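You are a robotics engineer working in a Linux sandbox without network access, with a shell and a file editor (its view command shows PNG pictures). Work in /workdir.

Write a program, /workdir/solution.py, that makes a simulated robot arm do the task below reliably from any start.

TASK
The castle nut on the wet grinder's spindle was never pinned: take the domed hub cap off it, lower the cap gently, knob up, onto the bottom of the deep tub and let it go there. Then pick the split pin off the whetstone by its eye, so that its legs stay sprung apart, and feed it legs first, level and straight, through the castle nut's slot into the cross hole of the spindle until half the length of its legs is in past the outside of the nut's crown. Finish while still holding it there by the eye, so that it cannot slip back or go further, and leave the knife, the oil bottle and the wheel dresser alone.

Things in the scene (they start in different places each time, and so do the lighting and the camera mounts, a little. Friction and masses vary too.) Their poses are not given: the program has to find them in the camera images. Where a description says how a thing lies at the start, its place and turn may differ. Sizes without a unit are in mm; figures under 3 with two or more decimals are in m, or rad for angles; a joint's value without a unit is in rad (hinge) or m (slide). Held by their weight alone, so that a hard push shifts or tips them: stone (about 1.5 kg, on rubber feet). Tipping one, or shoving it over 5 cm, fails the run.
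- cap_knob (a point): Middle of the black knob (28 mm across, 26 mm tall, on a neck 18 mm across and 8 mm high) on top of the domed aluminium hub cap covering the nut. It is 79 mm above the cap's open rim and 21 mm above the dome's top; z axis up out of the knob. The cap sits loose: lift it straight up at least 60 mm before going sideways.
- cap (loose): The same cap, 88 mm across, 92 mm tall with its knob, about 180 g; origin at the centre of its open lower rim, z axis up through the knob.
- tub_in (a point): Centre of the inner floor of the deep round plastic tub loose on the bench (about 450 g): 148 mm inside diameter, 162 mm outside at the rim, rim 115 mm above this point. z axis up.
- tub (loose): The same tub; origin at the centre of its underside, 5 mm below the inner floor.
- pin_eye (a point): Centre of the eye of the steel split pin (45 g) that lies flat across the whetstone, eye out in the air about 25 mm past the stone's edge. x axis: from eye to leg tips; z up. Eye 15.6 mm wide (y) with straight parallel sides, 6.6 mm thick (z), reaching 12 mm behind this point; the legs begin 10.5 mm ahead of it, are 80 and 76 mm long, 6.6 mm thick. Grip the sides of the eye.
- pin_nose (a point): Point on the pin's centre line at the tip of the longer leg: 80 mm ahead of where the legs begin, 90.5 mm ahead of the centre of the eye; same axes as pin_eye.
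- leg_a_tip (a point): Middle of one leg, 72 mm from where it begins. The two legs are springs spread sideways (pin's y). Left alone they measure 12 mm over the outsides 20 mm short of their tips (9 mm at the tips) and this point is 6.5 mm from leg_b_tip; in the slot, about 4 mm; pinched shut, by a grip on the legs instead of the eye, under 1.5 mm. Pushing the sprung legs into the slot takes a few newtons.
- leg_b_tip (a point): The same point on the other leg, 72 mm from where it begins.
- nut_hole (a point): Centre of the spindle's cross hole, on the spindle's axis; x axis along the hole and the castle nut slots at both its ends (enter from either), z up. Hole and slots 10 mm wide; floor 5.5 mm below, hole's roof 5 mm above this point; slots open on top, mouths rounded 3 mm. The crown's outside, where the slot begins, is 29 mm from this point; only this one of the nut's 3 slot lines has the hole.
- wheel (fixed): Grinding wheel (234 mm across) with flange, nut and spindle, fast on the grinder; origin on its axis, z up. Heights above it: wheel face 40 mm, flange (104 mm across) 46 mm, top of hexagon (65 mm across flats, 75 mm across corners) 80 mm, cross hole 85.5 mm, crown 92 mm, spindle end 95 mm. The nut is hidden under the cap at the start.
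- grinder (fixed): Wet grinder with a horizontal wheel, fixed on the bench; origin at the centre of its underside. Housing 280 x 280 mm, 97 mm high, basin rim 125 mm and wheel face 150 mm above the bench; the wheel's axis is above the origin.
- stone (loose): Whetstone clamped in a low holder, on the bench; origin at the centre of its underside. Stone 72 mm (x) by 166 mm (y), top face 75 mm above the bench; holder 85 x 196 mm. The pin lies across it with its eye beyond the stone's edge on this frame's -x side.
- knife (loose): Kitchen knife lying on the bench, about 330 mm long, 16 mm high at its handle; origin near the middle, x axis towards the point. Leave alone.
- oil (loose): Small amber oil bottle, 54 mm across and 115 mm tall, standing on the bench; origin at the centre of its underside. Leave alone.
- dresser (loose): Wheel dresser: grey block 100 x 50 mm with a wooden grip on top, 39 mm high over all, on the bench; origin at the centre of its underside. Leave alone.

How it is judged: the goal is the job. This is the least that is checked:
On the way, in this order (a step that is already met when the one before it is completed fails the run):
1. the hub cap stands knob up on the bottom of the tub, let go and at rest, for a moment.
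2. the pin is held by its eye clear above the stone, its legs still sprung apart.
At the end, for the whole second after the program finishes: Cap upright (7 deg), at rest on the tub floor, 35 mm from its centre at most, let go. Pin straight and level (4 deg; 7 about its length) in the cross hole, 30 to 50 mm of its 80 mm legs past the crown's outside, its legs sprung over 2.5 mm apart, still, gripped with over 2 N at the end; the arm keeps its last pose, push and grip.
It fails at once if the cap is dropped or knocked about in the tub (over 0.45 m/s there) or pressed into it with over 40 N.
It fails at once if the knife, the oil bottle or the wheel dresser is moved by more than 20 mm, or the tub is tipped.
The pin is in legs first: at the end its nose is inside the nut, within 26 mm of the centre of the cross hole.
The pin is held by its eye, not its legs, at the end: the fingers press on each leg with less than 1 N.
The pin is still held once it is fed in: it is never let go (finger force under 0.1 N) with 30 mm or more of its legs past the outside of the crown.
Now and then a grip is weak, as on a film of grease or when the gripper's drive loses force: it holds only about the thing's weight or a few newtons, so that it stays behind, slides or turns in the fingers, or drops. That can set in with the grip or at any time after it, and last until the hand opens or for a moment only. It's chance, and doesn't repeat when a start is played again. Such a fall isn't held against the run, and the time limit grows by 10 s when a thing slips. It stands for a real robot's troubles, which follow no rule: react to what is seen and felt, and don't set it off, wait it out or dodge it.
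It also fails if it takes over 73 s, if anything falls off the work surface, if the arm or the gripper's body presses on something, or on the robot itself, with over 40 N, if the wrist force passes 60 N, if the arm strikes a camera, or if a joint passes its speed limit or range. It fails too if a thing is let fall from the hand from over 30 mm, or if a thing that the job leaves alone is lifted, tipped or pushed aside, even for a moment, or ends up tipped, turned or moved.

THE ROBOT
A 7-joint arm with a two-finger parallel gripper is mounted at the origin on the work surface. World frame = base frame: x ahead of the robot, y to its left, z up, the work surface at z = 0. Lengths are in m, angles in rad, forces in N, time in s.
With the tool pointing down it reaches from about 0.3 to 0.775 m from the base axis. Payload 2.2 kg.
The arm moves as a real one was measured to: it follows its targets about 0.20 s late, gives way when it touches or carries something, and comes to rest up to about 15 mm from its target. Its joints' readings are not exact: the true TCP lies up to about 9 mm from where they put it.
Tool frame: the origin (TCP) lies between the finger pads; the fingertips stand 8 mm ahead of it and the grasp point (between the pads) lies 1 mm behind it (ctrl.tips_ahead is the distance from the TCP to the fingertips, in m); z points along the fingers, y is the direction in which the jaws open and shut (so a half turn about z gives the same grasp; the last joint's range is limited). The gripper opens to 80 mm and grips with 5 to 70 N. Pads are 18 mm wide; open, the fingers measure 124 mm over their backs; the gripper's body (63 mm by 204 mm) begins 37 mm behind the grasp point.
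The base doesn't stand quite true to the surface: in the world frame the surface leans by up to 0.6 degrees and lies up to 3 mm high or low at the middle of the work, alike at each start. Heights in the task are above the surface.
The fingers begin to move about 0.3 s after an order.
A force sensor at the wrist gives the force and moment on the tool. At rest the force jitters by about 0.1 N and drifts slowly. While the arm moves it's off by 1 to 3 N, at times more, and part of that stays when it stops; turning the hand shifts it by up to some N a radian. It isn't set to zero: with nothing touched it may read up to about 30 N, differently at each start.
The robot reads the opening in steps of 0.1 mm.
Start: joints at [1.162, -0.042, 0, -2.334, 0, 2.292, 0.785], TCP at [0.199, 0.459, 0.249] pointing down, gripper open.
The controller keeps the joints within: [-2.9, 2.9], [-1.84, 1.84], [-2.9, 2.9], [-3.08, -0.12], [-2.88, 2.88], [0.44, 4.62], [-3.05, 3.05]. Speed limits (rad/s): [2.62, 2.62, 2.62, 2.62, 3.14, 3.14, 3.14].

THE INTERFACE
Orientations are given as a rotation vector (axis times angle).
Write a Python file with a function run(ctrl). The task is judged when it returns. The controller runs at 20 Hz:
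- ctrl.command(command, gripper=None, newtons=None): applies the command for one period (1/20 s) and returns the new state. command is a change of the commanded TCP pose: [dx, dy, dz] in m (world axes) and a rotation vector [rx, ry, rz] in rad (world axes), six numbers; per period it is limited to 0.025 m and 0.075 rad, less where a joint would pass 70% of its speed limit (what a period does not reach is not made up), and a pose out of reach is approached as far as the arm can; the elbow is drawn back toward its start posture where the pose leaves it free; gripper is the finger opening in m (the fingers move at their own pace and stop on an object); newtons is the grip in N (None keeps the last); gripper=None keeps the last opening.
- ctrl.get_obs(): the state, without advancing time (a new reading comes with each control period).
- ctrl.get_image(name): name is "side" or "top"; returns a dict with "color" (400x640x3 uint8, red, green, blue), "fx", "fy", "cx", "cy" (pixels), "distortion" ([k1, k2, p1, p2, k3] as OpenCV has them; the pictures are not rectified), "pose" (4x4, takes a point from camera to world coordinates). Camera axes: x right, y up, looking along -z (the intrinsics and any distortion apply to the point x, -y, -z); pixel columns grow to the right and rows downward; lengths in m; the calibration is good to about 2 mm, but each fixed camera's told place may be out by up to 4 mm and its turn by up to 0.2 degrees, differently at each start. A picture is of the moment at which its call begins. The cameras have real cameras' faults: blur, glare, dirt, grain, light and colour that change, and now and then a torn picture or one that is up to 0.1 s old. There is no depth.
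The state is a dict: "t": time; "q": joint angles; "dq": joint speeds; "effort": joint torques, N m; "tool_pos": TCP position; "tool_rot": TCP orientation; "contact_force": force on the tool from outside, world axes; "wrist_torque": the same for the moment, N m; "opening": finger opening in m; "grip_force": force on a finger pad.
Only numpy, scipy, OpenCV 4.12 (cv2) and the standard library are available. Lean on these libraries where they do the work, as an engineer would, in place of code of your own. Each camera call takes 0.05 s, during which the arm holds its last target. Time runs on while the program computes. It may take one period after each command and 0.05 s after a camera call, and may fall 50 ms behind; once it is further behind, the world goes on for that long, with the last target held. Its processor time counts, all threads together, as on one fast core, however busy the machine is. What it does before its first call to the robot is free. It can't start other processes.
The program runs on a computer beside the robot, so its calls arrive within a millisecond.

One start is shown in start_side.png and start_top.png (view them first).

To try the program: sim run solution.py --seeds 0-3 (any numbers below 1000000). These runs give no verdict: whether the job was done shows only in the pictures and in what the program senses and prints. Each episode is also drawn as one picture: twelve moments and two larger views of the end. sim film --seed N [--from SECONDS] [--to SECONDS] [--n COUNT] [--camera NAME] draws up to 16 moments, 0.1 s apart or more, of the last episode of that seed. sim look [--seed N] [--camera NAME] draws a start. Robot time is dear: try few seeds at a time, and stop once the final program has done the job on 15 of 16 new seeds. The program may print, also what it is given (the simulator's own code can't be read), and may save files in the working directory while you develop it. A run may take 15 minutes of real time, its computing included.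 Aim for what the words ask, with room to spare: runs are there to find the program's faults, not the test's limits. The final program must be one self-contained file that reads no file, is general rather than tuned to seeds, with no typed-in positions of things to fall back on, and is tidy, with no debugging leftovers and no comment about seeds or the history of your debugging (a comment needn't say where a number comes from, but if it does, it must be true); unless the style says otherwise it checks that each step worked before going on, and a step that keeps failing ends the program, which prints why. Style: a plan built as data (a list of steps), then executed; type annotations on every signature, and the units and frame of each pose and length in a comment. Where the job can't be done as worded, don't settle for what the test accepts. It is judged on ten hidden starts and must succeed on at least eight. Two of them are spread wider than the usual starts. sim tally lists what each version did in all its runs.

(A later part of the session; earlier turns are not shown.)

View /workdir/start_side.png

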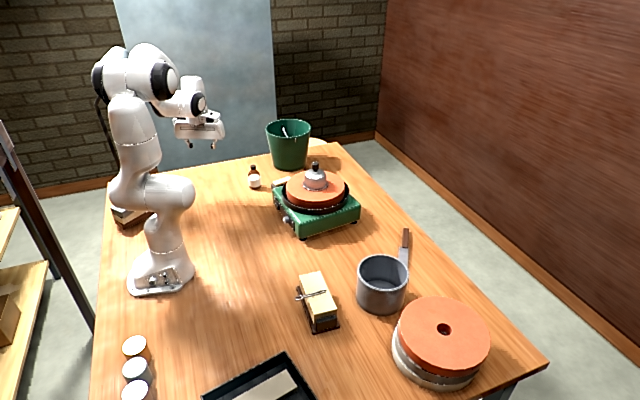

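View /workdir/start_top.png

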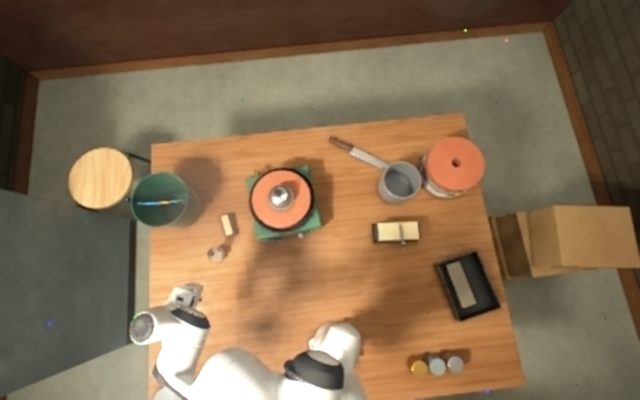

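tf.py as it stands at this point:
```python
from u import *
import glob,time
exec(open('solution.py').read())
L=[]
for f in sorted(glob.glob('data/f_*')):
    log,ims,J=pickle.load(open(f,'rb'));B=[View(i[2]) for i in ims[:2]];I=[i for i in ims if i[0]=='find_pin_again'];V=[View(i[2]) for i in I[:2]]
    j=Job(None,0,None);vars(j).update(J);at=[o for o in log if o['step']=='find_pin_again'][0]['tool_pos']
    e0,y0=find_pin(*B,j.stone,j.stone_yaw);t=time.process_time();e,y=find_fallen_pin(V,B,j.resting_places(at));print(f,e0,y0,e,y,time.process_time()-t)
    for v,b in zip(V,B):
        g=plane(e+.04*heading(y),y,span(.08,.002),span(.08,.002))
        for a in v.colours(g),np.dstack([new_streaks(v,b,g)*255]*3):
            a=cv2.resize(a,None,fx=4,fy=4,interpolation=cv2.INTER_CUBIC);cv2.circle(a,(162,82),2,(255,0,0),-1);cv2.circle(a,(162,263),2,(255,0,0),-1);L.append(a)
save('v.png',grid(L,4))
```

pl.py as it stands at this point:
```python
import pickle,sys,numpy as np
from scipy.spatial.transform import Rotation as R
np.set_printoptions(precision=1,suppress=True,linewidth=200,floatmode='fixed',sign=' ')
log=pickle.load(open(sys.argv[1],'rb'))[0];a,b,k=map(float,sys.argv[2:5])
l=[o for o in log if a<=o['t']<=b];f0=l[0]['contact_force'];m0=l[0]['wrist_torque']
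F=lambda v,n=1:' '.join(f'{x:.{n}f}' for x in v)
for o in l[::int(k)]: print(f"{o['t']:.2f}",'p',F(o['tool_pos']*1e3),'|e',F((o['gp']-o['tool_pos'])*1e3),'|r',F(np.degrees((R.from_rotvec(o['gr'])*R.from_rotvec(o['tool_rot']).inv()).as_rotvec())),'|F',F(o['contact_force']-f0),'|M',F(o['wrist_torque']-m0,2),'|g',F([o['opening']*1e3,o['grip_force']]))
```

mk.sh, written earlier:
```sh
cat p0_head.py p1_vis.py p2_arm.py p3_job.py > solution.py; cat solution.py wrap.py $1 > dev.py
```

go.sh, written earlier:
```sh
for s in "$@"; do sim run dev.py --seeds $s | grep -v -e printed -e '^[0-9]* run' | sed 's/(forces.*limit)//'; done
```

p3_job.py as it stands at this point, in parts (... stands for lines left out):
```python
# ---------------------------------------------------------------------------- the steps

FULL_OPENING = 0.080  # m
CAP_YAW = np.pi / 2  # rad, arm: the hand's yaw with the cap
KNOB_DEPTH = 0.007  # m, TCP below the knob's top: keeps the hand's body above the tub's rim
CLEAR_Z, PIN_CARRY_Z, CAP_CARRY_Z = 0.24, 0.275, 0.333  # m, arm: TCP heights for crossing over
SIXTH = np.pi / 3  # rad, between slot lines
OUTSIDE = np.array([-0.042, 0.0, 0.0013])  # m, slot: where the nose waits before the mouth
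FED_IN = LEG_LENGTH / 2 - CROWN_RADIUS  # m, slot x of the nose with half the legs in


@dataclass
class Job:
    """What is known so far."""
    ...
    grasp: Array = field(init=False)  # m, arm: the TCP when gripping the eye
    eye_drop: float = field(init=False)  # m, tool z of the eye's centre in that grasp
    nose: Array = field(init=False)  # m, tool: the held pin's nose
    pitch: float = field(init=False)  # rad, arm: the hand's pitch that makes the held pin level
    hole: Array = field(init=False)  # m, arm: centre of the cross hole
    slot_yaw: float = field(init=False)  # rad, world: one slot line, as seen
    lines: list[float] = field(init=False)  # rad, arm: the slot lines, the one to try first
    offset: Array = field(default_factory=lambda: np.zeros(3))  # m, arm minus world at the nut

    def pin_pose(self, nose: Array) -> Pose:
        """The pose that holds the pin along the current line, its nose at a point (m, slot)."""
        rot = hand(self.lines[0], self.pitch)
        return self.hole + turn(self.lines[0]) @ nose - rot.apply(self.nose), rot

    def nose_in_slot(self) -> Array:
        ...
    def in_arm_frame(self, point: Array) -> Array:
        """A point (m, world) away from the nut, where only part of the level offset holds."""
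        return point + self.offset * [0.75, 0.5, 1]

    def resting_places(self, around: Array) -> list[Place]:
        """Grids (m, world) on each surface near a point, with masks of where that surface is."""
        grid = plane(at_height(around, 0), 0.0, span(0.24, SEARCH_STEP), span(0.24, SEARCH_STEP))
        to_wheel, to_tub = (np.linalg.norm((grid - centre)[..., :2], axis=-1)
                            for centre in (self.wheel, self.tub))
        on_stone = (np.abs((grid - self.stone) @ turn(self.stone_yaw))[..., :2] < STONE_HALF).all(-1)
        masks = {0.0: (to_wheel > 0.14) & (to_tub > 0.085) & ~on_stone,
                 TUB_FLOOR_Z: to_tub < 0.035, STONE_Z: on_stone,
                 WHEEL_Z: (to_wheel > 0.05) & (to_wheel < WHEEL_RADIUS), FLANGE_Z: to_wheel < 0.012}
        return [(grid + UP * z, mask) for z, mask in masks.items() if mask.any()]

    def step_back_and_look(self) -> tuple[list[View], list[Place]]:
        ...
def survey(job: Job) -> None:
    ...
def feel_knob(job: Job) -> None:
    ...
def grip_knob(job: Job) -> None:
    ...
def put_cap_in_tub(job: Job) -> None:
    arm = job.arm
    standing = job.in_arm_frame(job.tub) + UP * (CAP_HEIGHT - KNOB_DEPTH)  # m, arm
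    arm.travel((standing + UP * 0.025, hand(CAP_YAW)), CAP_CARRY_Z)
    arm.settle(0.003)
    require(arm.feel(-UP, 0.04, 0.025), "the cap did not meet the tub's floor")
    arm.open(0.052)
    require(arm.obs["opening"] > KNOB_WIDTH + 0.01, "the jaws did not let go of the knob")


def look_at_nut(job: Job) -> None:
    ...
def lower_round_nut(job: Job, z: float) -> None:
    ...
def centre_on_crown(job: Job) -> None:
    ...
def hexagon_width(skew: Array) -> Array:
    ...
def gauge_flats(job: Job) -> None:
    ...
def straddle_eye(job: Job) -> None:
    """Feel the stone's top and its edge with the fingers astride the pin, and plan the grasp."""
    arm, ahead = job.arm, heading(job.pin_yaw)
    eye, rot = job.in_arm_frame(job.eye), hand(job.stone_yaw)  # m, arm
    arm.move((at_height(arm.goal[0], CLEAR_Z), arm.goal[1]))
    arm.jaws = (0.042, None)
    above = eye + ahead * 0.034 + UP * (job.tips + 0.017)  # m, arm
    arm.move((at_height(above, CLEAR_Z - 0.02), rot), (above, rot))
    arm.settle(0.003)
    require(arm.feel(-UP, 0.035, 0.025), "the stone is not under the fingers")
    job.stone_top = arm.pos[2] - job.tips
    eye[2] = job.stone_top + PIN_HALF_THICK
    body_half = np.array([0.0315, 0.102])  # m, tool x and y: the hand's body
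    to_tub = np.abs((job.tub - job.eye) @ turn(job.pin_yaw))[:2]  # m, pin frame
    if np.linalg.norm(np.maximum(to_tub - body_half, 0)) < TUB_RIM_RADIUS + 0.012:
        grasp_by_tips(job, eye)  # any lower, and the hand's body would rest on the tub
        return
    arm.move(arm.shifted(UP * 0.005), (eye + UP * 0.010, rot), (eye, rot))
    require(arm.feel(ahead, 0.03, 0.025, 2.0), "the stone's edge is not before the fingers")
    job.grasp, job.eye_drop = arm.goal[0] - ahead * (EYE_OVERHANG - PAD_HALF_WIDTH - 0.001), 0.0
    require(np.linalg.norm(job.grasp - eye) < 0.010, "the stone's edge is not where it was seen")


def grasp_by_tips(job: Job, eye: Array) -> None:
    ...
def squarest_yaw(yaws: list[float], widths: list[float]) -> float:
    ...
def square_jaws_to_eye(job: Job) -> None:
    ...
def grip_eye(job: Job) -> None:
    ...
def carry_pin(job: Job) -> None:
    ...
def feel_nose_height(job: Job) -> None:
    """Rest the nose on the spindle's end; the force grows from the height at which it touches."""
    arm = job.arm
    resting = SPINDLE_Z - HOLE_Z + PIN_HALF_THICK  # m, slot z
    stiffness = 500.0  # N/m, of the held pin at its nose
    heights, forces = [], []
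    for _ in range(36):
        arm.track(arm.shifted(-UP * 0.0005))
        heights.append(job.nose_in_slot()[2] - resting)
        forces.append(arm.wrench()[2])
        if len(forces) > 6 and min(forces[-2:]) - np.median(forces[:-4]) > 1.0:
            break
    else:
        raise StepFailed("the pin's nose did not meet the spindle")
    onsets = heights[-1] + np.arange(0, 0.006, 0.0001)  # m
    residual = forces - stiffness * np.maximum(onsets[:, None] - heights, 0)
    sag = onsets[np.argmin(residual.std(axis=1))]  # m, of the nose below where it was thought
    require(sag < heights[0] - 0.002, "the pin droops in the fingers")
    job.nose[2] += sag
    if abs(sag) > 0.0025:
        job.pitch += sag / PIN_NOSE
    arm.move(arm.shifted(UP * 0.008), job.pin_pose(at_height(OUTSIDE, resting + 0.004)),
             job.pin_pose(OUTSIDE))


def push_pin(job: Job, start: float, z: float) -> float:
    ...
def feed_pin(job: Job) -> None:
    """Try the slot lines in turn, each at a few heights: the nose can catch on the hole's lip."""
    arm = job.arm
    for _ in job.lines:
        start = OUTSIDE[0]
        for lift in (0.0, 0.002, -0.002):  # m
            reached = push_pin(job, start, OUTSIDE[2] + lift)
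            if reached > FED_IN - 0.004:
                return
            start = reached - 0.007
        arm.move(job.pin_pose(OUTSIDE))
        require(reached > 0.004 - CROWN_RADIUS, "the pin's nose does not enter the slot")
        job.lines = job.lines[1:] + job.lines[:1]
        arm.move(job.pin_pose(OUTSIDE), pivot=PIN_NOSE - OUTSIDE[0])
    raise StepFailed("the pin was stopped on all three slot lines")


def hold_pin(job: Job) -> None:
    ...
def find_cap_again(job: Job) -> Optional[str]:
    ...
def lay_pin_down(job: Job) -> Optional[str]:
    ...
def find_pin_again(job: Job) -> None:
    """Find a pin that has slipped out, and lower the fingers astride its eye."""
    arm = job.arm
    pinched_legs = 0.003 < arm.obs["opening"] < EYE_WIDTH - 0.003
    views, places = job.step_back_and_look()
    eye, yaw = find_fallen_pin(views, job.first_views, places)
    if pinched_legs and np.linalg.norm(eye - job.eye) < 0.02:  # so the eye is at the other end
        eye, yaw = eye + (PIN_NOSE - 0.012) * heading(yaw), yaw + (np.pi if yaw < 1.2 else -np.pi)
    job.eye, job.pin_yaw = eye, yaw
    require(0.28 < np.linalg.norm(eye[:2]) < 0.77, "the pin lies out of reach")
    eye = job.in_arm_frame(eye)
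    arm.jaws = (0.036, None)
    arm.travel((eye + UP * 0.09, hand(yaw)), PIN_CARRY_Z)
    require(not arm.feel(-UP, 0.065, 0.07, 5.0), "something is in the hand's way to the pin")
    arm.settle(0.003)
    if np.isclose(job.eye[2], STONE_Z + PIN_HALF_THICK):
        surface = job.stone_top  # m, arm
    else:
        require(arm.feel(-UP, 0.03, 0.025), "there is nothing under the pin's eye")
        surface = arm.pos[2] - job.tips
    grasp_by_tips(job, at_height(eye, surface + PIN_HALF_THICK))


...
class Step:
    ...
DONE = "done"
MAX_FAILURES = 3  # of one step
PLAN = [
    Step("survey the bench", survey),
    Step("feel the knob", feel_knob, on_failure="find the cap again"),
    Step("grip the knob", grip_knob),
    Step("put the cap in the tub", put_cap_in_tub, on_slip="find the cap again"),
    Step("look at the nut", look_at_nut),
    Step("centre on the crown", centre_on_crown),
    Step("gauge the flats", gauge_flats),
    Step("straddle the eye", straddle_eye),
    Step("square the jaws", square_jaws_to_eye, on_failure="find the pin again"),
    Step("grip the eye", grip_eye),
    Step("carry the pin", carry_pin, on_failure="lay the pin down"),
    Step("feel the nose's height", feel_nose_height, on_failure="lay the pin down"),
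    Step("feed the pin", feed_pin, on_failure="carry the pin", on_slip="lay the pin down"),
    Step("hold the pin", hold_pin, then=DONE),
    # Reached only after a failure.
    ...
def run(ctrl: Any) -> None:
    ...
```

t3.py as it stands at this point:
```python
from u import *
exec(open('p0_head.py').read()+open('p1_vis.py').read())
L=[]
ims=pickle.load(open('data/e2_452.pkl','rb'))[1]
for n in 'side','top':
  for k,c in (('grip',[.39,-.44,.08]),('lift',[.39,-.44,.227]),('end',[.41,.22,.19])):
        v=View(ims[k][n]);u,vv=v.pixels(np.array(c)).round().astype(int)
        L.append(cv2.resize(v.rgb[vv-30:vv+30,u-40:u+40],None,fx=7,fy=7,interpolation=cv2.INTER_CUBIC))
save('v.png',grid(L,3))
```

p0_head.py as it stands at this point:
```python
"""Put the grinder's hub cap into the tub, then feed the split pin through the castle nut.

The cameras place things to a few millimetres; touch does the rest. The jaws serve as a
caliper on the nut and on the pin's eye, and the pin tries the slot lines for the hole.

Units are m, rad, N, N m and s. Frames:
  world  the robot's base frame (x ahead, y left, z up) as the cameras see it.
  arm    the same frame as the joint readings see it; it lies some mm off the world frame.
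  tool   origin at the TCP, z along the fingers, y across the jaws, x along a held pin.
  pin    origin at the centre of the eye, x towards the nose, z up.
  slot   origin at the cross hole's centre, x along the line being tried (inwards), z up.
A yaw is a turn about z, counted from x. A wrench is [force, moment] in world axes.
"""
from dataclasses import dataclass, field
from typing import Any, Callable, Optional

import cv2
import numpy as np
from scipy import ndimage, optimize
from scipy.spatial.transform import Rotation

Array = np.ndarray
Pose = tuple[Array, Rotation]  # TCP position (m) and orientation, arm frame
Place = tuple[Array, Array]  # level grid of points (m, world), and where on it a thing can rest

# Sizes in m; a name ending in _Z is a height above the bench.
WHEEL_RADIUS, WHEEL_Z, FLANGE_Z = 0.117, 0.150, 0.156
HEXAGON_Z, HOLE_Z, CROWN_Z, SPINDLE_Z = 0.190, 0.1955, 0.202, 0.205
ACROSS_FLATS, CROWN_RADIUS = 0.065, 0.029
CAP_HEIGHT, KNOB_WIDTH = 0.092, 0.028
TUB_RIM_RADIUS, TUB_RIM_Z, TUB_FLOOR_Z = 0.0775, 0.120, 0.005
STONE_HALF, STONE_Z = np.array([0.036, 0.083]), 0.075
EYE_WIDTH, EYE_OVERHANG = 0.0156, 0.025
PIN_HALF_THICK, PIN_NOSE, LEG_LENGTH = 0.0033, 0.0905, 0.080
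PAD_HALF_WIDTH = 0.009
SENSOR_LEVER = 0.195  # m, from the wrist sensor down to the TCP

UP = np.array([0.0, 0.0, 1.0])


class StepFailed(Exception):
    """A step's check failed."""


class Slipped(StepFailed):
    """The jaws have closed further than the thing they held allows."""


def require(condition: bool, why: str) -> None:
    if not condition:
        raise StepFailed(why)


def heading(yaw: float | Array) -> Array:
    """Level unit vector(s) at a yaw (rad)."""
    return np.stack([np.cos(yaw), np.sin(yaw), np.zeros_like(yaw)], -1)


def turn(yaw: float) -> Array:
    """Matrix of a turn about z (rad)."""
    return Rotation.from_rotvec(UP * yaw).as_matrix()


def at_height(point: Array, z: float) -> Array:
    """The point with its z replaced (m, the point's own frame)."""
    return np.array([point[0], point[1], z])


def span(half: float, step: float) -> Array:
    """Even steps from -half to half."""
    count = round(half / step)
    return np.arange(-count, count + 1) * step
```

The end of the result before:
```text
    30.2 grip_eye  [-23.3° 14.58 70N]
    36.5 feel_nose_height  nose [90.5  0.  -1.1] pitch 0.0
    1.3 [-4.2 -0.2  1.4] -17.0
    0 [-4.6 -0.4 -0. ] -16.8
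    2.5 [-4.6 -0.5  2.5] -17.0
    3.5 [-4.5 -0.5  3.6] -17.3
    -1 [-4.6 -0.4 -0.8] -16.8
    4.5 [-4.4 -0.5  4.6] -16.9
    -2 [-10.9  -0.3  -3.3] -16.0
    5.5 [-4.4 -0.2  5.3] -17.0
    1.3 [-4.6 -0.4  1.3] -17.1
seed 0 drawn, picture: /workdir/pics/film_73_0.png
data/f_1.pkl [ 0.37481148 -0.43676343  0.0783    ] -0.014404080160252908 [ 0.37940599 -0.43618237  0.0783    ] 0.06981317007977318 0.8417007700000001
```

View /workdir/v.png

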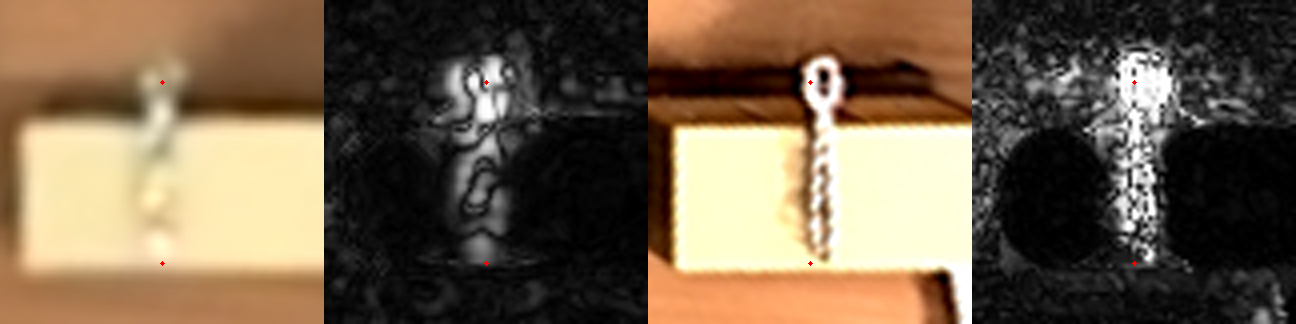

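```bash
cd /workdir; python3 - <<'E'
def sub(s,a,b):
    assert s.count(a)==1,a; return s.replace(a,b)
s=open('p3_job.py').read()
s=sub(s,"[-0.042, 0.0, 0.0013]","[-0.042, 0.0, 0.0]")
s=sub(s,"HOLE_Z + PIN_HALF_THICK  # m, slot z","HOLE_Z + NOSE_HALF_THICK  # m, slot z")
s=sub(s,"""    if abs(sag) > 0.0025:
        job.pitch += sag / PIN_NOSE
""","""    job.pitch += (sag - np.clip(sag, -0.0012, 0.0012)) / PIN_NOSE
""")
s=sub(s,"resting + 0.004","resting + 0.005")
s=sub(s,"(0.0, 0.002, -0.002)","(0.0, 0.0025, -0.0025)")
s=sub(s," - PAD_HALF_WIDTH - 0.001)"," - PAD_HALF_WIDTH)")
s=sub(s,"""    require(np.linalg.norm(job.grasp - eye) < 0.010, "the stone's edge is not where it was seen")
""","""    require(np.linalg.norm(job.grasp - eye) < 0.012, "the stone's edge is not where it was seen")
    job.offset[:2] += (job.grasp - eye)[:2]
""")
s=sub(s,"arm minus world at the nut","arm minus world, as felt")
s=sub(s,'''"""A point (m, world) away from the nut, where only part of the level offset holds."""''','''"""Best guess (m, arm) at a point (m, world): the offset holds only in part elsewhere."""''')
s=sub(s,"    eye = job.in_arm_frame(eye)\n","    eye = job.in_arm_frame(eye) - 0.002 * heading(yaw)  # m, arm: rather err away from the legs\n")
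open('p3_job.py','w').write(s)
s=open('p0_head.py').read()
s=sub(s,"PAD_HALF_WIDTH =","NOSE_HALF_THICK = 0.0015\nPAD_HALF_WIDTH =")
open('p0_head.py','w').write(s)
E
(cat inj.py; echo "FAULTS={'carry_pin':(1.2,.5,(.01556,5))}") > h.py; sh mk.sh h.py; sh go.sh 5-5
(cat inj.py; echo "FAULTS={'carry_pin':(1.7,.4,(.022,50))}") > h.py; sh mk.sh h.py; sh go.sh 10-10
(cat inj.py; echo "FAULTS={'put_cap_in_tub':(2.9,.4,(.034,50))}") > h.py; sh mk.sh h.py; sh go.sh 2-2
```

```text
seed 5: ran (50.37 s, 0.32 s of it while the program computed)
  peaks : {'wrist_N': 13.23, 'joint_speed': 0.51}
    0.0 survey  key 2877942 wheel [493.1 225. ] tub [446.1 -72.2] stone [ 410.9 -279.2] 2 pin -7
    5.9 grip_knob  [89.9° 27.13 50N]
    10.5 put_cap_in_tub  off [2.1 0.  1.2] z 93.7
    17.7 centre_on_crown  [87.1° 57.78 40N] [27.5° 57.78 40N] off [6.5 1.7 1.2] z 204.4 slot 27.4
    21.5 gauge_flats  [5.4° 67.77 15N] [-10.7° 67.09 15N] slot 27.4
    27.8 straddle_eye  grasp-eye [5.1 1.4 5. ]
    30.3 square_jaws_to_eye  [-7.1° 15.93 8N] [-10.4° 15.53 8N]
    30.8 grip_eye  [-10.1° 14.71 70N]
    37.5 feel_nose_height  nose [90.5  0.   1.5] pitch 0.2
    47.6 feed_pin  <27° [-18.   -0.4  -1.5] t=39.5> <27° [-17.9  -0.2   0.7] t=40.7> <27° [-18.   -0.1  -4. ] t=42.2> <-33° [10.2  0.  -0. ] t=47.6>
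    48.8 hold_pin  nose [90.5  0.2  1.5] w 14.71 70N
    Done: the pin is held with about 40 mm of its legs in the nut.
seed 5 drawn, picture: /workdir/pics/film_74_5.png
seed 10: ran (70.01 s, 3.11 s of it while the program computed)
  peaks : {'wrist_N': 10.16, 'joint_speed': 0.4}
    0.0 survey  key 2801670 wheel [616.9 224.7] tub [ 525.7 -227.2] stone [ 468.9 -431.3] -19 pin -13
    6.0 grip_knob  [90.0° 27.40 49N]
    10.8 put_cap_in_tub  off [3.3 0.  2.5] z 98.1
    18.4 centre_on_crown  [74.9° 57.78 40N] [14.7° 57.78 40N] off [12.  -2.   2.5] z 205.6 slot 14.8
    22.2 gauge_flats  [-7.2° 67.36 15N] [-23.3° 67.50 14N] slot 14.8
    27.6 straddle_eye  grasp-eye [ 9.   1.1 12.1]
    29.9 square_jaws_to_eye  [-12.9° 16.61 8N] [-19.7° 15.53 8N]
    30.4 grip_eye  [-19.7° 14.45 70N]
    32.9 s, carry the pin: it slipped in the fingers
    44.6 square_jaws_to_eye  [70.0° 0.54 0N]
    44.6 s, square the jaws: the jaws did not shut on the eye
    56.5 square_jaws_to_eye  [69.9° 0.54 0N]
    56.5 s, square the jaws: the jaws did not shut on the eye
    68.3 square_jaws_to_eye  [69.8° 0.54 0N]
    68.3 s, square the jaws: the jaws did not shut on the eye
    Giving up: could not square the jaws.
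seed 10 drawn, picture: /workdir/pics/film_75_10.png
seed 2: ran (50.58 s, 0.28 s of it while the program computed)
  peaks : {'wrist_N': 11.34, 'joint_speed': 0.5}
    0.0 survey  key 2811040 wheel [639.  175.9] tub [426.3 -68.9] stone [ 515.4 -327.9] -7 pin -7
    6.2 grip_knob  [90.1° 27.13 50N]
    10.6 put_cap_in_tub  off [1.3 0.  2.9] z 107.9
    17.9 centre_on_crown  [87.6° 58.05 40N] [27.6° 58.05 40N] off [ 6.5 -1.9  2.9] z 205.7 slot 27.7
    21.6 gauge_flats  [5.8° 68.98 15N] [-10.3° 66.15 15N] slot 27.7
    27.9 straddle_eye  grasp-eye [ 4.7 -0.4  6. ]
    30.3 square_jaws_to_eye  [-6.7° 15.66 8N] [-8.1° 15.53 8N]
    30.8 grip_eye  [-8.3° 14.71 70N]
    37.5 feel_nose_height  nose [90.5  0.   1.4] pitch 0.2
    47.8 feed_pin  <24° [-15.4  -0.5  -1.4] t=39.6> <24° [-15.4   0.1   0.9] t=41.1> <24° [-15.4   0.2  -3.8] t=42.5> <-36° [10.5 -0.4  0. ] t=47.8>
    49.0 hold_pin  nose [90.5  0.6  1.4] w 14.71 70N
    Done: the pin is held with about 41 mm of its legs in the nut.
seed 2 drawn, picture: /workdir/pics/film_76_2.png
```

```bash
cd /workdir; cp data/r_2801670.pkl data/f_2.pkl; python3 tf.py; python3 pl.py data/r_2811040.pkl 9 10.7 2
```

View /workdir/v.png

View /workdir/pics/film_75_10.png

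```text
data/f_1.pkl [ 0.37481148 -0.43676343  0.0783    ] -0.014404080160252908 [ 0.37940599 -0.43618237  0.0783    ] 0.06981317007977318 0.899126468
data/f_2.pkl [ 0.41910577 -0.38804198  0.0783    ] -0.22633539672053818 [0.65021227 0.16869874 0.1533    ] 1.2217304763960306 0.9163627069999998
9.03 p 423.8 -68.1 117.2 |e 3.5 -0.8 1.5 |r 0.1 -0.7 -0.3 |F 0.0 0.0 0.0 |M 0.00 0.00 0.00 |g 27.1 49.7
9.13 p 426.4 -68.9 117.3 |e 0.9 -0.0 0.5 |r 0.1 -0.3 -0.2 |F 1.2 -1.0 0.6 |M -0.02 -0.11 0.01 |g 27.1 49.7
9.23 p 427.5 -69.1 117.7 |e -0.2 0.2 0.2 |r 0.2 -0.0 -0.2 |F 0.8 -0.1 1.3 |M 0.02 -0.03 -0.00 |g 27.1 49.7
9.33 p 426.8 -69.1 116.0 |e 0.6 0.2 0.6 |r 0.1 -0.2 -0.1 |F 0.7 -0.1 1.3 |M 0.02 0.05 0.00 |g 27.1 49.7
9.43 p 426.8 -69.0 113.5 |e 0.5 0.1 0.6 |r 0.2 -0.2 -0.2 |F 1.0 0.6 3.1 |M 0.01 0.02 0.01 |g 29.3 0.0
9.53 p 427.0 -68.7 112.0 |e 0.3 -0.2 -0.4 |r 0.2 -0.1 -0.2 |F 0.6 -0.2 2.8 |M 0.02 0.01 0.01 |g 33.3 0.0
9.63 p 426.6 -68.8 110.3 |e 0.7 -0.1 -1.2 |r 0.2 -0.2 -0.2 |F 0.2 -0.3 2.9 |M 0.03 0.05 0.02 |g 33.9 0.0
9.73 p 427.3 -69.1 108.1 |e 0.1 0.2 -1.5 |r 0.2 -0.0 -0.1 |F 0.9 -0.5 2.9 |M 0.00 -0.01 0.01 |g 34.0 0.0
9.83 p 428.1 -69.0 107.4 |e -0.7 0.1 -3.3 |r 0.2 0.2 -0.1 |F 1.5 0.0 6.3 |M 0.00 -0.26 0.01 |g 31.9 1.8
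9.93 p 429.6 -68.9 107.3 |e -2.2 -0.0 0.1 |r 0.2 0.4 -0.1 |F 2.0 -0.4 5.6 |M -0.01 -0.40 0.01 |g 23.2 1.6
10.03 p 429.4 -69.1 107.4 |e -2.0 0.2 0.0 |r 0.2 0.3 -0.1 |F 1.7 0.4 5.8 |M 0.01 -0.33 0.01 |g 13.4 1.5
10.13 p 429.0 -69.3 107.5 |e -1.7 0.4 -0.1 |r 0.2 0.2 -0.0 |F 0.9 -0.2 2.8 |M 0.00 -0.02 0.01 |g 3.5 0.0
10.23 p 429.0 -69.2 107.9 |e -1.7 0.3 -0.5 |r 0.1 0.2 -0.0 |F 0.7 -0.3 3.0 |M 0.01 -0.03 -0.00 |g 9.7 0.0
10.33 p 427.9 -69.0 107.8 |e -0.5 0.1 -0.4 |r 0.1 0.2 -0.0 |F 0.8 -0.0 2.6 |M 0.02 0.02 0.01 |g 19.3 0.0
10.43 p 427.4 -69.0 107.8 |e -0.0 0.1 -0.4 |r 0.1 0.1 0.0 |F 0.7 -0.1 3.1 |M 0.01 -0.00 0.01 |g 29.2 0.0
10.53 p 427.4 -68.9 107.9 |e -0.1 -0.0 -0.5 |r 0.0 0.2 -0.0 |F 0.5 0.1 2.6 |M 0.02 0.02 0.01 |g 39.1 0.0
10.63 p 427.4 -68.7 107.9 |e -0.1 -0.2 -0.5 |r 0.0 0.2 -0.0 |F 0.5 -0.0 2.5 |M 0.01 0.01 -0.00 |g 48.9 0.0
```

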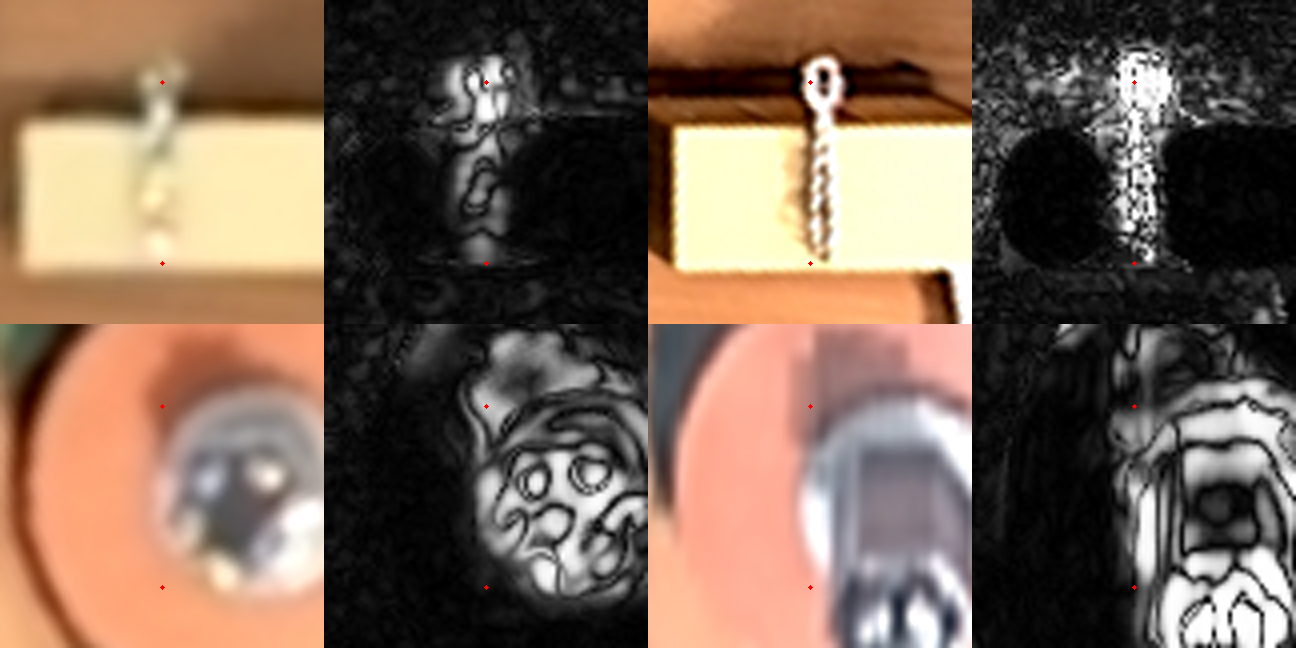

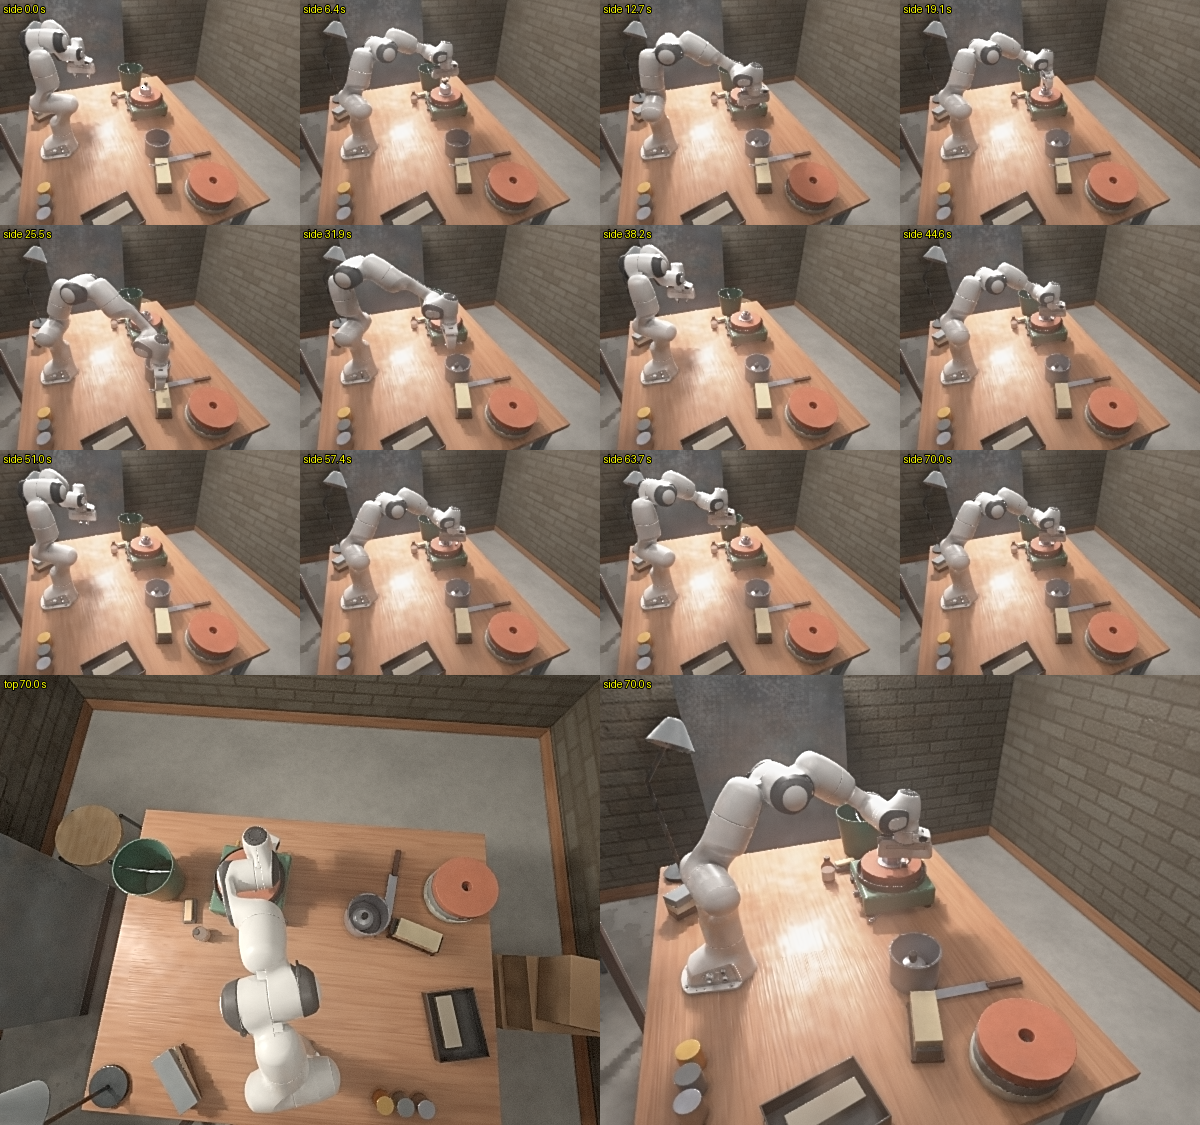

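```bash
cd /workdir; python3 - <<'E'
def sub(s,a,b):
    assert s.count(a)==1,a; return s.replace(a,b)
s=open('p3_job.py').read()
s=sub(s,"(to_wheel > 0.05)","(to_wheel > 0.07)")
s=sub(s,"""floor")
    arm.open(0.052)""","""floor")
    if arm.obs["grip_force"] < 0.3 or abs(arm.obs["opening"] - KNOB_WIDTH) > 0.004:
        raise Slipped("the knob is no longer between the pads")
    arm.open(0.052)""")
open('p3_job.py','w').write(s)
E
sh mk.sh; sed -i "s/^L=\[\]/L=[]\nimport sys\ndef require(c,w):print(w,sys._getframe(1).f_locals['quality'])/" tf.py; python3 tf.py
(cat inj.py; echo "FAULTS={'carry_pin':(1.2,.7,(.01562,5))}") > h.py; sh mk.sh h.py; sh go.sh 4-4 | tail -n +8
(cat inj.py; echo "FAULTS={'carry_pin':(1.15,.4,(.022,50))}") > h.py; sh mk.sh h.py; sh go.sh 1-1 | tail -n +8
```

```text
the pin is not to be seen on the stone 0.8433501720428467
the fallen pin is not to be seen 0.9205049
data/f_1.pkl [ 0.37481148 -0.43676343  0.0783    ] -0.014404080160252908 [ 0.37940599 -0.43618237  0.0783    ] 0.06981317007977318 0.8998951769999999
the pin is not to be seen on the stone 1.0081811845302582
the fallen pin is not to be seen 0.59062976
data/f_2.pkl [ 0.41910577 -0.38804198  0.0783    ] -0.22633539672053818 [0.47273157 0.07391873 0.0033    ] 0.5934119456780721 0.9167665580000004
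    29.0 straddle_eye  grasp-eye [10.5  4.7  3.8]
    31.5 square_jaws_to_eye  [-33.6° 15.79 8N] [-35.7° 15.53 8N]
    32.0 grip_eye  [-35.8° 14.71 70N]
    34.3 s, carry the pin: it slipped in the fingers
    45.0 s, find the pin again: there is nothing under the pin's eye
    57.2 square_jaws_to_eye  [-92.0° 0.54 1N]
    57.2 s, square the jaws: the jaws did not shut on the eye
    69.9 square_jaws_to_eye  [82.0° 2.97 8N]
    69.9 s, square the jaws: the jaws did not shut on the eye
seed 4 drawn, picture: /workdir/pics/film_77_4.png
    28.8 straddle_eye  grasp-eye [9.5 1.5 6.6]
    31.5 square_jaws_to_eye  [-22.6° 17.41 8N] [-34.3° 15.53 8N]
    32.0 grip_eye  [-34.1° 14.71 70N]
    34.0 s, carry the pin: it slipped in the fingers
    46.2 s, find the pin again: there is nothing under the pin's eye
    59.7 square_jaws_to_eye  [22.5° 14.98 8N]
    60.9 grip_eye  [22.5° 0.40 0N]
    60.9 s, grip the eye: the grip on the eye is weak
    62.4 grip_eye  [22.5° 0.40 0N]
    62.4 s, grip the eye: the grip on the eye is weak
    63.9 grip_eye  [22.5° 0.40 0N]
    63.9 s, grip the eye: the grip on the eye is weak
    Giving up: could not grip the eye.
seed 1 drawn, picture: /workdir/pics/film_78_1.png
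```

```bash
cd /workdir; cp data/r_3012825.pkl data/f_3.pkl; cp data/r_2850371.pkl data/f_4.pkl; python3 tf.py | grep -v stone; python3 pl.py data/f_4.pkl 44.2 46.2 2; python3 pl.py data/f_4.pkl 56.6 60.2 2
```

View /workdir/v.png

```text
the fallen pin is not to be seen 0.9205049
data/f_1.pkl [ 0.37481148 -0.43676343  0.0783    ] -0.014404080160252908 [ 0.37940599 -0.43618237  0.0783    ] 0.06981317007977318 0.9081335080000001
the fallen pin is not to be seen 0.59062976
data/f_2.pkl [ 0.41910577 -0.38804198  0.0783    ] -0.22633539672053818 [0.47273157 0.07391873 0.0033    ] 0.5934119456780721 0.9023882620000001
the fallen pin is not to be seen 1.0331746
data/f_3.pkl [ 0.46006857 -0.12261197  0.0783    ] -0.5873095225053451 [0.55370073 0.22782187 0.1533    ] -1.6057029118347832 0.9557674030000003
the fallen pin is not to be seen 0.76193035
data/f_4.pkl [ 0.35031857 -0.43043831  0.0783    ] -0.39617869859042476 [ 0.33347212 -0.21949501  0.0033    ] 0.3839724354387525 0.9076049469999994
44.23 p 334.9 -224.0 50.3 |e 5.4 2.1 -10.7 |r 1.4 -1.9 -0.8 |F 0.0 0.0 0.0 |M 0.00 0.00 0.00 |g 36.0 0.0
44.33 p 333.1 -222.1 42.5 |e 7.2 0.2 -9.8 |r 0.8 -2.5 -0.7 |F 0.4 1.6 -1.0 |M 0.13 0.08 -0.01 |g 36.0 0.0
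44.42 p 332.9 -223.4 37.9 |e 7.5 1.6 -8.6 |r 1.1 -2.6 -0.8 |F -0.4 0.7 -1.6 |M 0.08 0.16 -0.01 |g 36.0 0.0
44.52 p 335.7 -224.1 38.2 |e 4.6 2.2 -8.9 |r 1.2 -2.1 -0.7 |F 1.1 1.0 -1.0 |M 0.10 0.03 0.00 |g 36.0 0.0
44.62 p 335.2 -223.2 37.5 |e 5.1 1.4 -8.2 |r 1.0 -2.2 -0.7 |F 0.7 1.2 -0.9 |M 0.13 0.12 -0.00 |g 36.0 0.0
44.73 p 335.0 -223.7 37.4 |e 5.3 1.8 -8.1 |r 1.0 -2.2 -0.6 |F 0.3 0.8 -1.3 |M 0.08 0.11 -0.01 |g 36.0 0.0
44.83 p 335.3 -223.4 37.2 |e 5.0 1.6 -7.9 |r 0.9 -2.2 -0.5 |F 0.5 1.0 -1.3 |M 0.13 0.12 -0.01 |g 36.0 0.0
44.92 p 335.2 -223.4 37.1 |e 5.1 1.6 -7.8 |r 0.8 -2.1 -0.5 |F 0.3 0.9 -1.2 |M 0.11 0.10 -0.01 |g 36.0 0.0
45.02 p 335.1 -223.6 37.0 |e 5.3 1.7 -7.7 |r 0.8 -2.1 -0.4 |F 0.4 0.9 -1.1 |M 0.11 0.13 -0.00 |g 36.0 0.0
45.12 p 335.4 -222.9 36.3 |e 4.9 1.0 -8.3 |r 0.7 -2.1 -0.5 |F 0.5 1.3 -0.6 |M 0.12 0.08 -0.01 |g 36.0 0.0
45.23 p 334.9 -222.4 34.5 |e 5.4 0.6 -9.0 |r 0.6 -2.1 -0.4 |F 0.3 0.8 -0.9 |M 0.12 0.11 -0.01 |g 36.0 0.0
45.33 p 334.3 -222.8 32.2 |e 6.0 1.0 -9.2 |r 0.6 -2.1 -0.4 |F 0.3 1.1 -1.1 |M 0.09 0.13 -0.01 |g 36.0 0.0
45.42 p 334.7 -222.6 29.6 |e 5.7 0.7 -9.1 |r 0.6 -2.0 -0.4 |F 0.3 1.0 -0.4 |M 0.11 0.10 -0.00 |g 36.0 0.0
45.52 p 334.6 -222.3 27.0 |e 5.7 0.5 -8.9 |r 0.6 -2.1 -0.5 |F 0.1 1.1 -0.8 |M 0.14 0.12 -0.01 |g 36.0 0.0
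45.62 p 334.6 -222.9 24.5 |e 5.7 1.1 -8.9 |r 0.7 -2.0 -0.5 |F 0.1 0.4 -0.5 |M 0.09 0.13 -0.01 |g 36.0 0.0
45.73 p 334.5 -222.8 21.8 |e 5.8 0.9 -8.8 |r 0.6 -2.0 -0.5 |F 0.1 0.3 -1.4 |M 0.12 0.11 -0.02 |g 36.0 0.0
45.83 p 334.6 -222.7 19.2 |e 5.8 0.8 -8.7 |r 0.6 -2.0 -0.6 |F 0.5 1.0 -1.0 |M 0.13 0.13 -0.00 |g 36.0 0.0
45.92 p 334.8 -223.2 16.9 |e 5.5 1.3 -8.8 |r 0.7 -1.9 -0.6 |F 0.4 1.1 -0.8 |M 0.10 0.10 0.00 |g 36.0 0.0
46.02 p 334.4 -222.7 14.1 |e 6.0 0.8 -8.5 |r 0.5 -2.0 -0.7 |F 0.1 1.2 -1.3 |M 0.14 0.14 -0.01 |g 36.0 0.0
46.12 p 334.7 -223.1 11.7 |e 5.6 1.3 -8.6 |r 0.6 -1.9 -0.7 |F 0.7 1.7 -1.1 |M 0.11 0.12 -0.00 |g 36.0 0.0
56.61 p 336.2 -223.8 38.7 |e 4.3 1.3 -6.0 |r 0.5 -1.6 -0.5 |F 0.0 0.0 0.0 |M 0.00 0.00 0.00 |g 36.0 0.0
56.71 p 335.5 -222.7 33.1 |e 4.9 0.2 -3.8 |r 0.3 -1.6 -0.2 |F 0.0 2.1 -1.6 |M 0.14 0.08 -0.03 |g 36.0 0.0
56.81 p 338.7 -223.7 33.6 |e 1.8 1.2 -4.2 |r 0.6 -1.1 -0.4 |F 0.8 1.5 0.6 |M 0.10 -0.06 -0.03 |g 36.0 0.0
56.91 p 338.6 -224.1 33.5 |e 1.8 1.6 -4.2 |r 0.5 -1.2 -0.3 |F 0.6 1.3 0.9 |M 0.08 -0.04 -0.02 |g 36.0 0.0
57.01 p 338.3 -223.8 32.9 |e 2.1 1.3 -3.6 |r 0.4 -1.2 -0.3 |F -0.3 1.8 0.4 |M 0.14 0.01 -0.02 |g 36.0 0.0
57.11 p 338.5 -223.6 32.8 |e 2.0 1.1 -3.5 |r 0.4 -1.2 -0.3 |F 0.1 1.9 0.3 |M 0.13 -0.00 -0.02 |g 36.0 0.0
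57.21 p 338.4 -223.6 32.7 |e 2.0 1.0 -3.4 |r 0.3 -1.2 -0.2 |F 0.1 2.1 0.2 |M 0.11 -0.01 -0.02 |g 36.0 0.0
57.31 p 338.4 -223.4 32.6 |e 2.0 0.9 -3.3 |r 0.3 -1.1 -0.3 |F 0.3 2.0 -0.1 |M 0.13 -0.00 -0.03 |g 36.0 0.0
57.41 p 338.3 -223.3 32.0 |e 2.1 0.7 -3.9 |r 0.2 -1.1 -0.4 |F 0.1 1.4 0.9 |M 0.10 -0.04 -0.03 |g 36.0 0.0
57.51 p 337.7 -222.8 30.1 |e 2.8 0.3 -4.6 |r 0.1 -1.2 -0.4 |F -0.0 1.9 0.7 |M 0.13 -0.00 -0.03 |g 36.0 0.0
57.61 p 337.3 -223.1 27.9 |e 3.1 0.6 -4.9 |r 0.2 -1.2 -0.5 |F -0.4 1.9 0.2 |M 0.10 -0.00 -0.02 |g 36.0 0.0
57.71 p 337.4 -223.0 25.3 |e 3.1 0.4 -4.8 |r 0.2 -1.2 -0.5 |F 0.9 2.1 0.8 |M 0.11 -0.01 -0.03 |g 36.0 0.0
57.81 p 337.3 -222.6 22.6 |e 3.1 0.1 -4.5 |r 0.1 -1.2 -0.6 |F 0.9 2.0 0.3 |M 0.15 -0.01 -0.02 |g 36.0 0.0
57.91 p 337.5 -223.5 20.2 |e 3.0 1.0 -4.7 |r 0.3 -1.1 -0.6 |F 0.2 1.9 0.6 |M 0.10 -0.02 -0.01 |g 36.0 0.0
58.01 p 337.3 -222.8 17.4 |e 3.1 0.3 -4.4 |r 0.1 -1.2 -0.5 |F -0.6 2.2 -0.4 |M 0.13 0.00 -0.03 |g 36.0 0.0
58.11 p 337.5 -222.8 14.9 |e 2.9 0.3 -4.3 |r 0.2 -1.2 -0.7 |F -0.2 1.4 0.3 |M 0.15 -0.01 -0.01 |g 36.0 0.0
58.21 p 337.7 -223.8 12.6 |e 2.7 1.2 -4.6 |r 0.4 -1.1 -0.5 |F -0.2 1.6 0.1 |M 0.06 -0.02 -0.02 |g 36.0 0.0
58.31 p 337.6 -223.6 11.4 |e 2.8 1.0 -5.9 |r 0.2 -1.1 -0.4 |F -4.9 5.3 12.0 |M 0.58 1.02 -0.12 |g 35.9 6.0
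58.41 p 337.8 -223.6 11.5 |e 2.7 1.1 -0.1 |r 0.2 -1.0 -0.4 |F -5.4 5.6 9.6 |M 0.72 1.21 -0.15 |g 35.9 5.0
58.51 p 338.9 -224.2 13.1 |e 1.5 1.7 -0.7 |r 0.4 -0.9 -0.5 |F -0.3 1.9 -0.3 |M 0.19 0.02 -0.03 |g 36.0 0.0
58.61 p 340.0 -224.4 15.7 |e 0.5 1.9 -1.5 |r 0.5 -0.6 -0.5 |F 0.9 1.0 0.6 |M 0.09 -0.00 -0.04 |g 36.0 0.0
58.71 p 339.6 -223.9 17.7 |e 0.8 1.3 -3.1 |r 0.6 -0.5 -0.6 |F 0.6 1.1 0.5 |M 0.12 0.03 -0.04 |g 36.0 0.0
58.81 p 339.4 -223.4 18.4 |e 1.0 0.8 -3.3 |r 0.7 -0.5 -0.5 |F 0.5 1.2 -0.2 |M 0.09 0.00 -0.05 |g 36.0 0.0
58.91 p 339.3 -223.2 18.1 |e 1.1 0.7 -3.3 |r 0.7 -0.6 -0.6 |F 0.5 1.9 0.4 |M 0.14 0.01 -0.04 |g 36.0 0.0
59.01 p 338.6 -223.0 16.8 |e 1.9 0.5 -3.7 |r 0.6 -0.8 -0.6 |F 0.0 1.5 -0.3 |M 0.14 0.02 -0.04 |g 36.0 0.0
59.11 p 338.3 -223.3 15.6 |e 2.2 0.8 -3.5 |r 0.6 -0.9 -0.5 |F -0.2 1.0 0.0 |M 0.13 0.03 -0.04 |g 36.0 0.0
59.21 p 338.8 -223.6 15.3 |e 1.6 1.1 -3.2 |r 0.6 -0.9 -0.6 |F 0.2 1.6 0.3 |M 0.12 -0.01 -0.04 |g 36.0 0.0
59.31 p 338.9 -223.5 15.2 |e 1.5 1.0 -3.1 |r 0.5 -0.9 -0.5 |F 0.2 1.5 0.1 |M 0.12 0.01 -0.05 |g 36.0 0.0
59.41 p 338.9 -223.5 15.1 |e 1.6 1.0 -3.0 |r 0.5 -0.9 -0.5 |F 0.2 1.4 0.2 |M 0.12 0.00 -0.04 |g 29.8 0.0
59.51 p 338.9 -223.4 15.0 |e 1.6 0.9 -2.9 |r 0.5 -0.9 -0.5 |F 0.5 1.6 0.4 |M 0.11 -0.00 -0.05 |g 20.2 0.0
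59.61 p 338.9 -223.4 15.0 |e 1.6 0.9 -2.9 |r 0.5 -0.9 -0.5 |F 0.3 1.8 0.6 |M 0.13 0.03 -0.04 |g 15.0 7.9
59.71 p 338.9 -223.4 15.0 |e 1.5 0.9 -2.8 |r 0.5 -0.9 -0.5 |F 0.0 1.8 1.4 |M 0.13 0.06 -0.04 |g 15.0 7.9
59.81 p 340.2 -224.5 16.1 |e 0.3 2.0 -4.0 |r 0.6 -0.7 -0.4 |F 0.3 1.7 1.9 |M 0.14 0.05 -0.05 |g 5.3 0.6
59.91 p 340.9 -225.4 16.3 |e -0.4 2.8 -4.2 |r 0.7 -0.6 -0.4 |F 0.6 1.1 0.5 |M 0.08 -0.00 -0.04 |g 0.7 0.0
60.01 p 339.8 -223.8 14.1 |e 0.6 1.3 -2.0 |r 0.5 -0.9 -0.5 |F -0.3 1.8 -0.5 |M 0.15 0.02 -0.05 |g 0.4 0.0
60.11 p 339.6 -223.2 13.5 |e 0.8 0.7 -1.4 |r 0.5 -1.0 -0.4 |F 0.1 1.4 0.2 |M 0.10 -0.04 -0.04 |g 0.4 0.0
```

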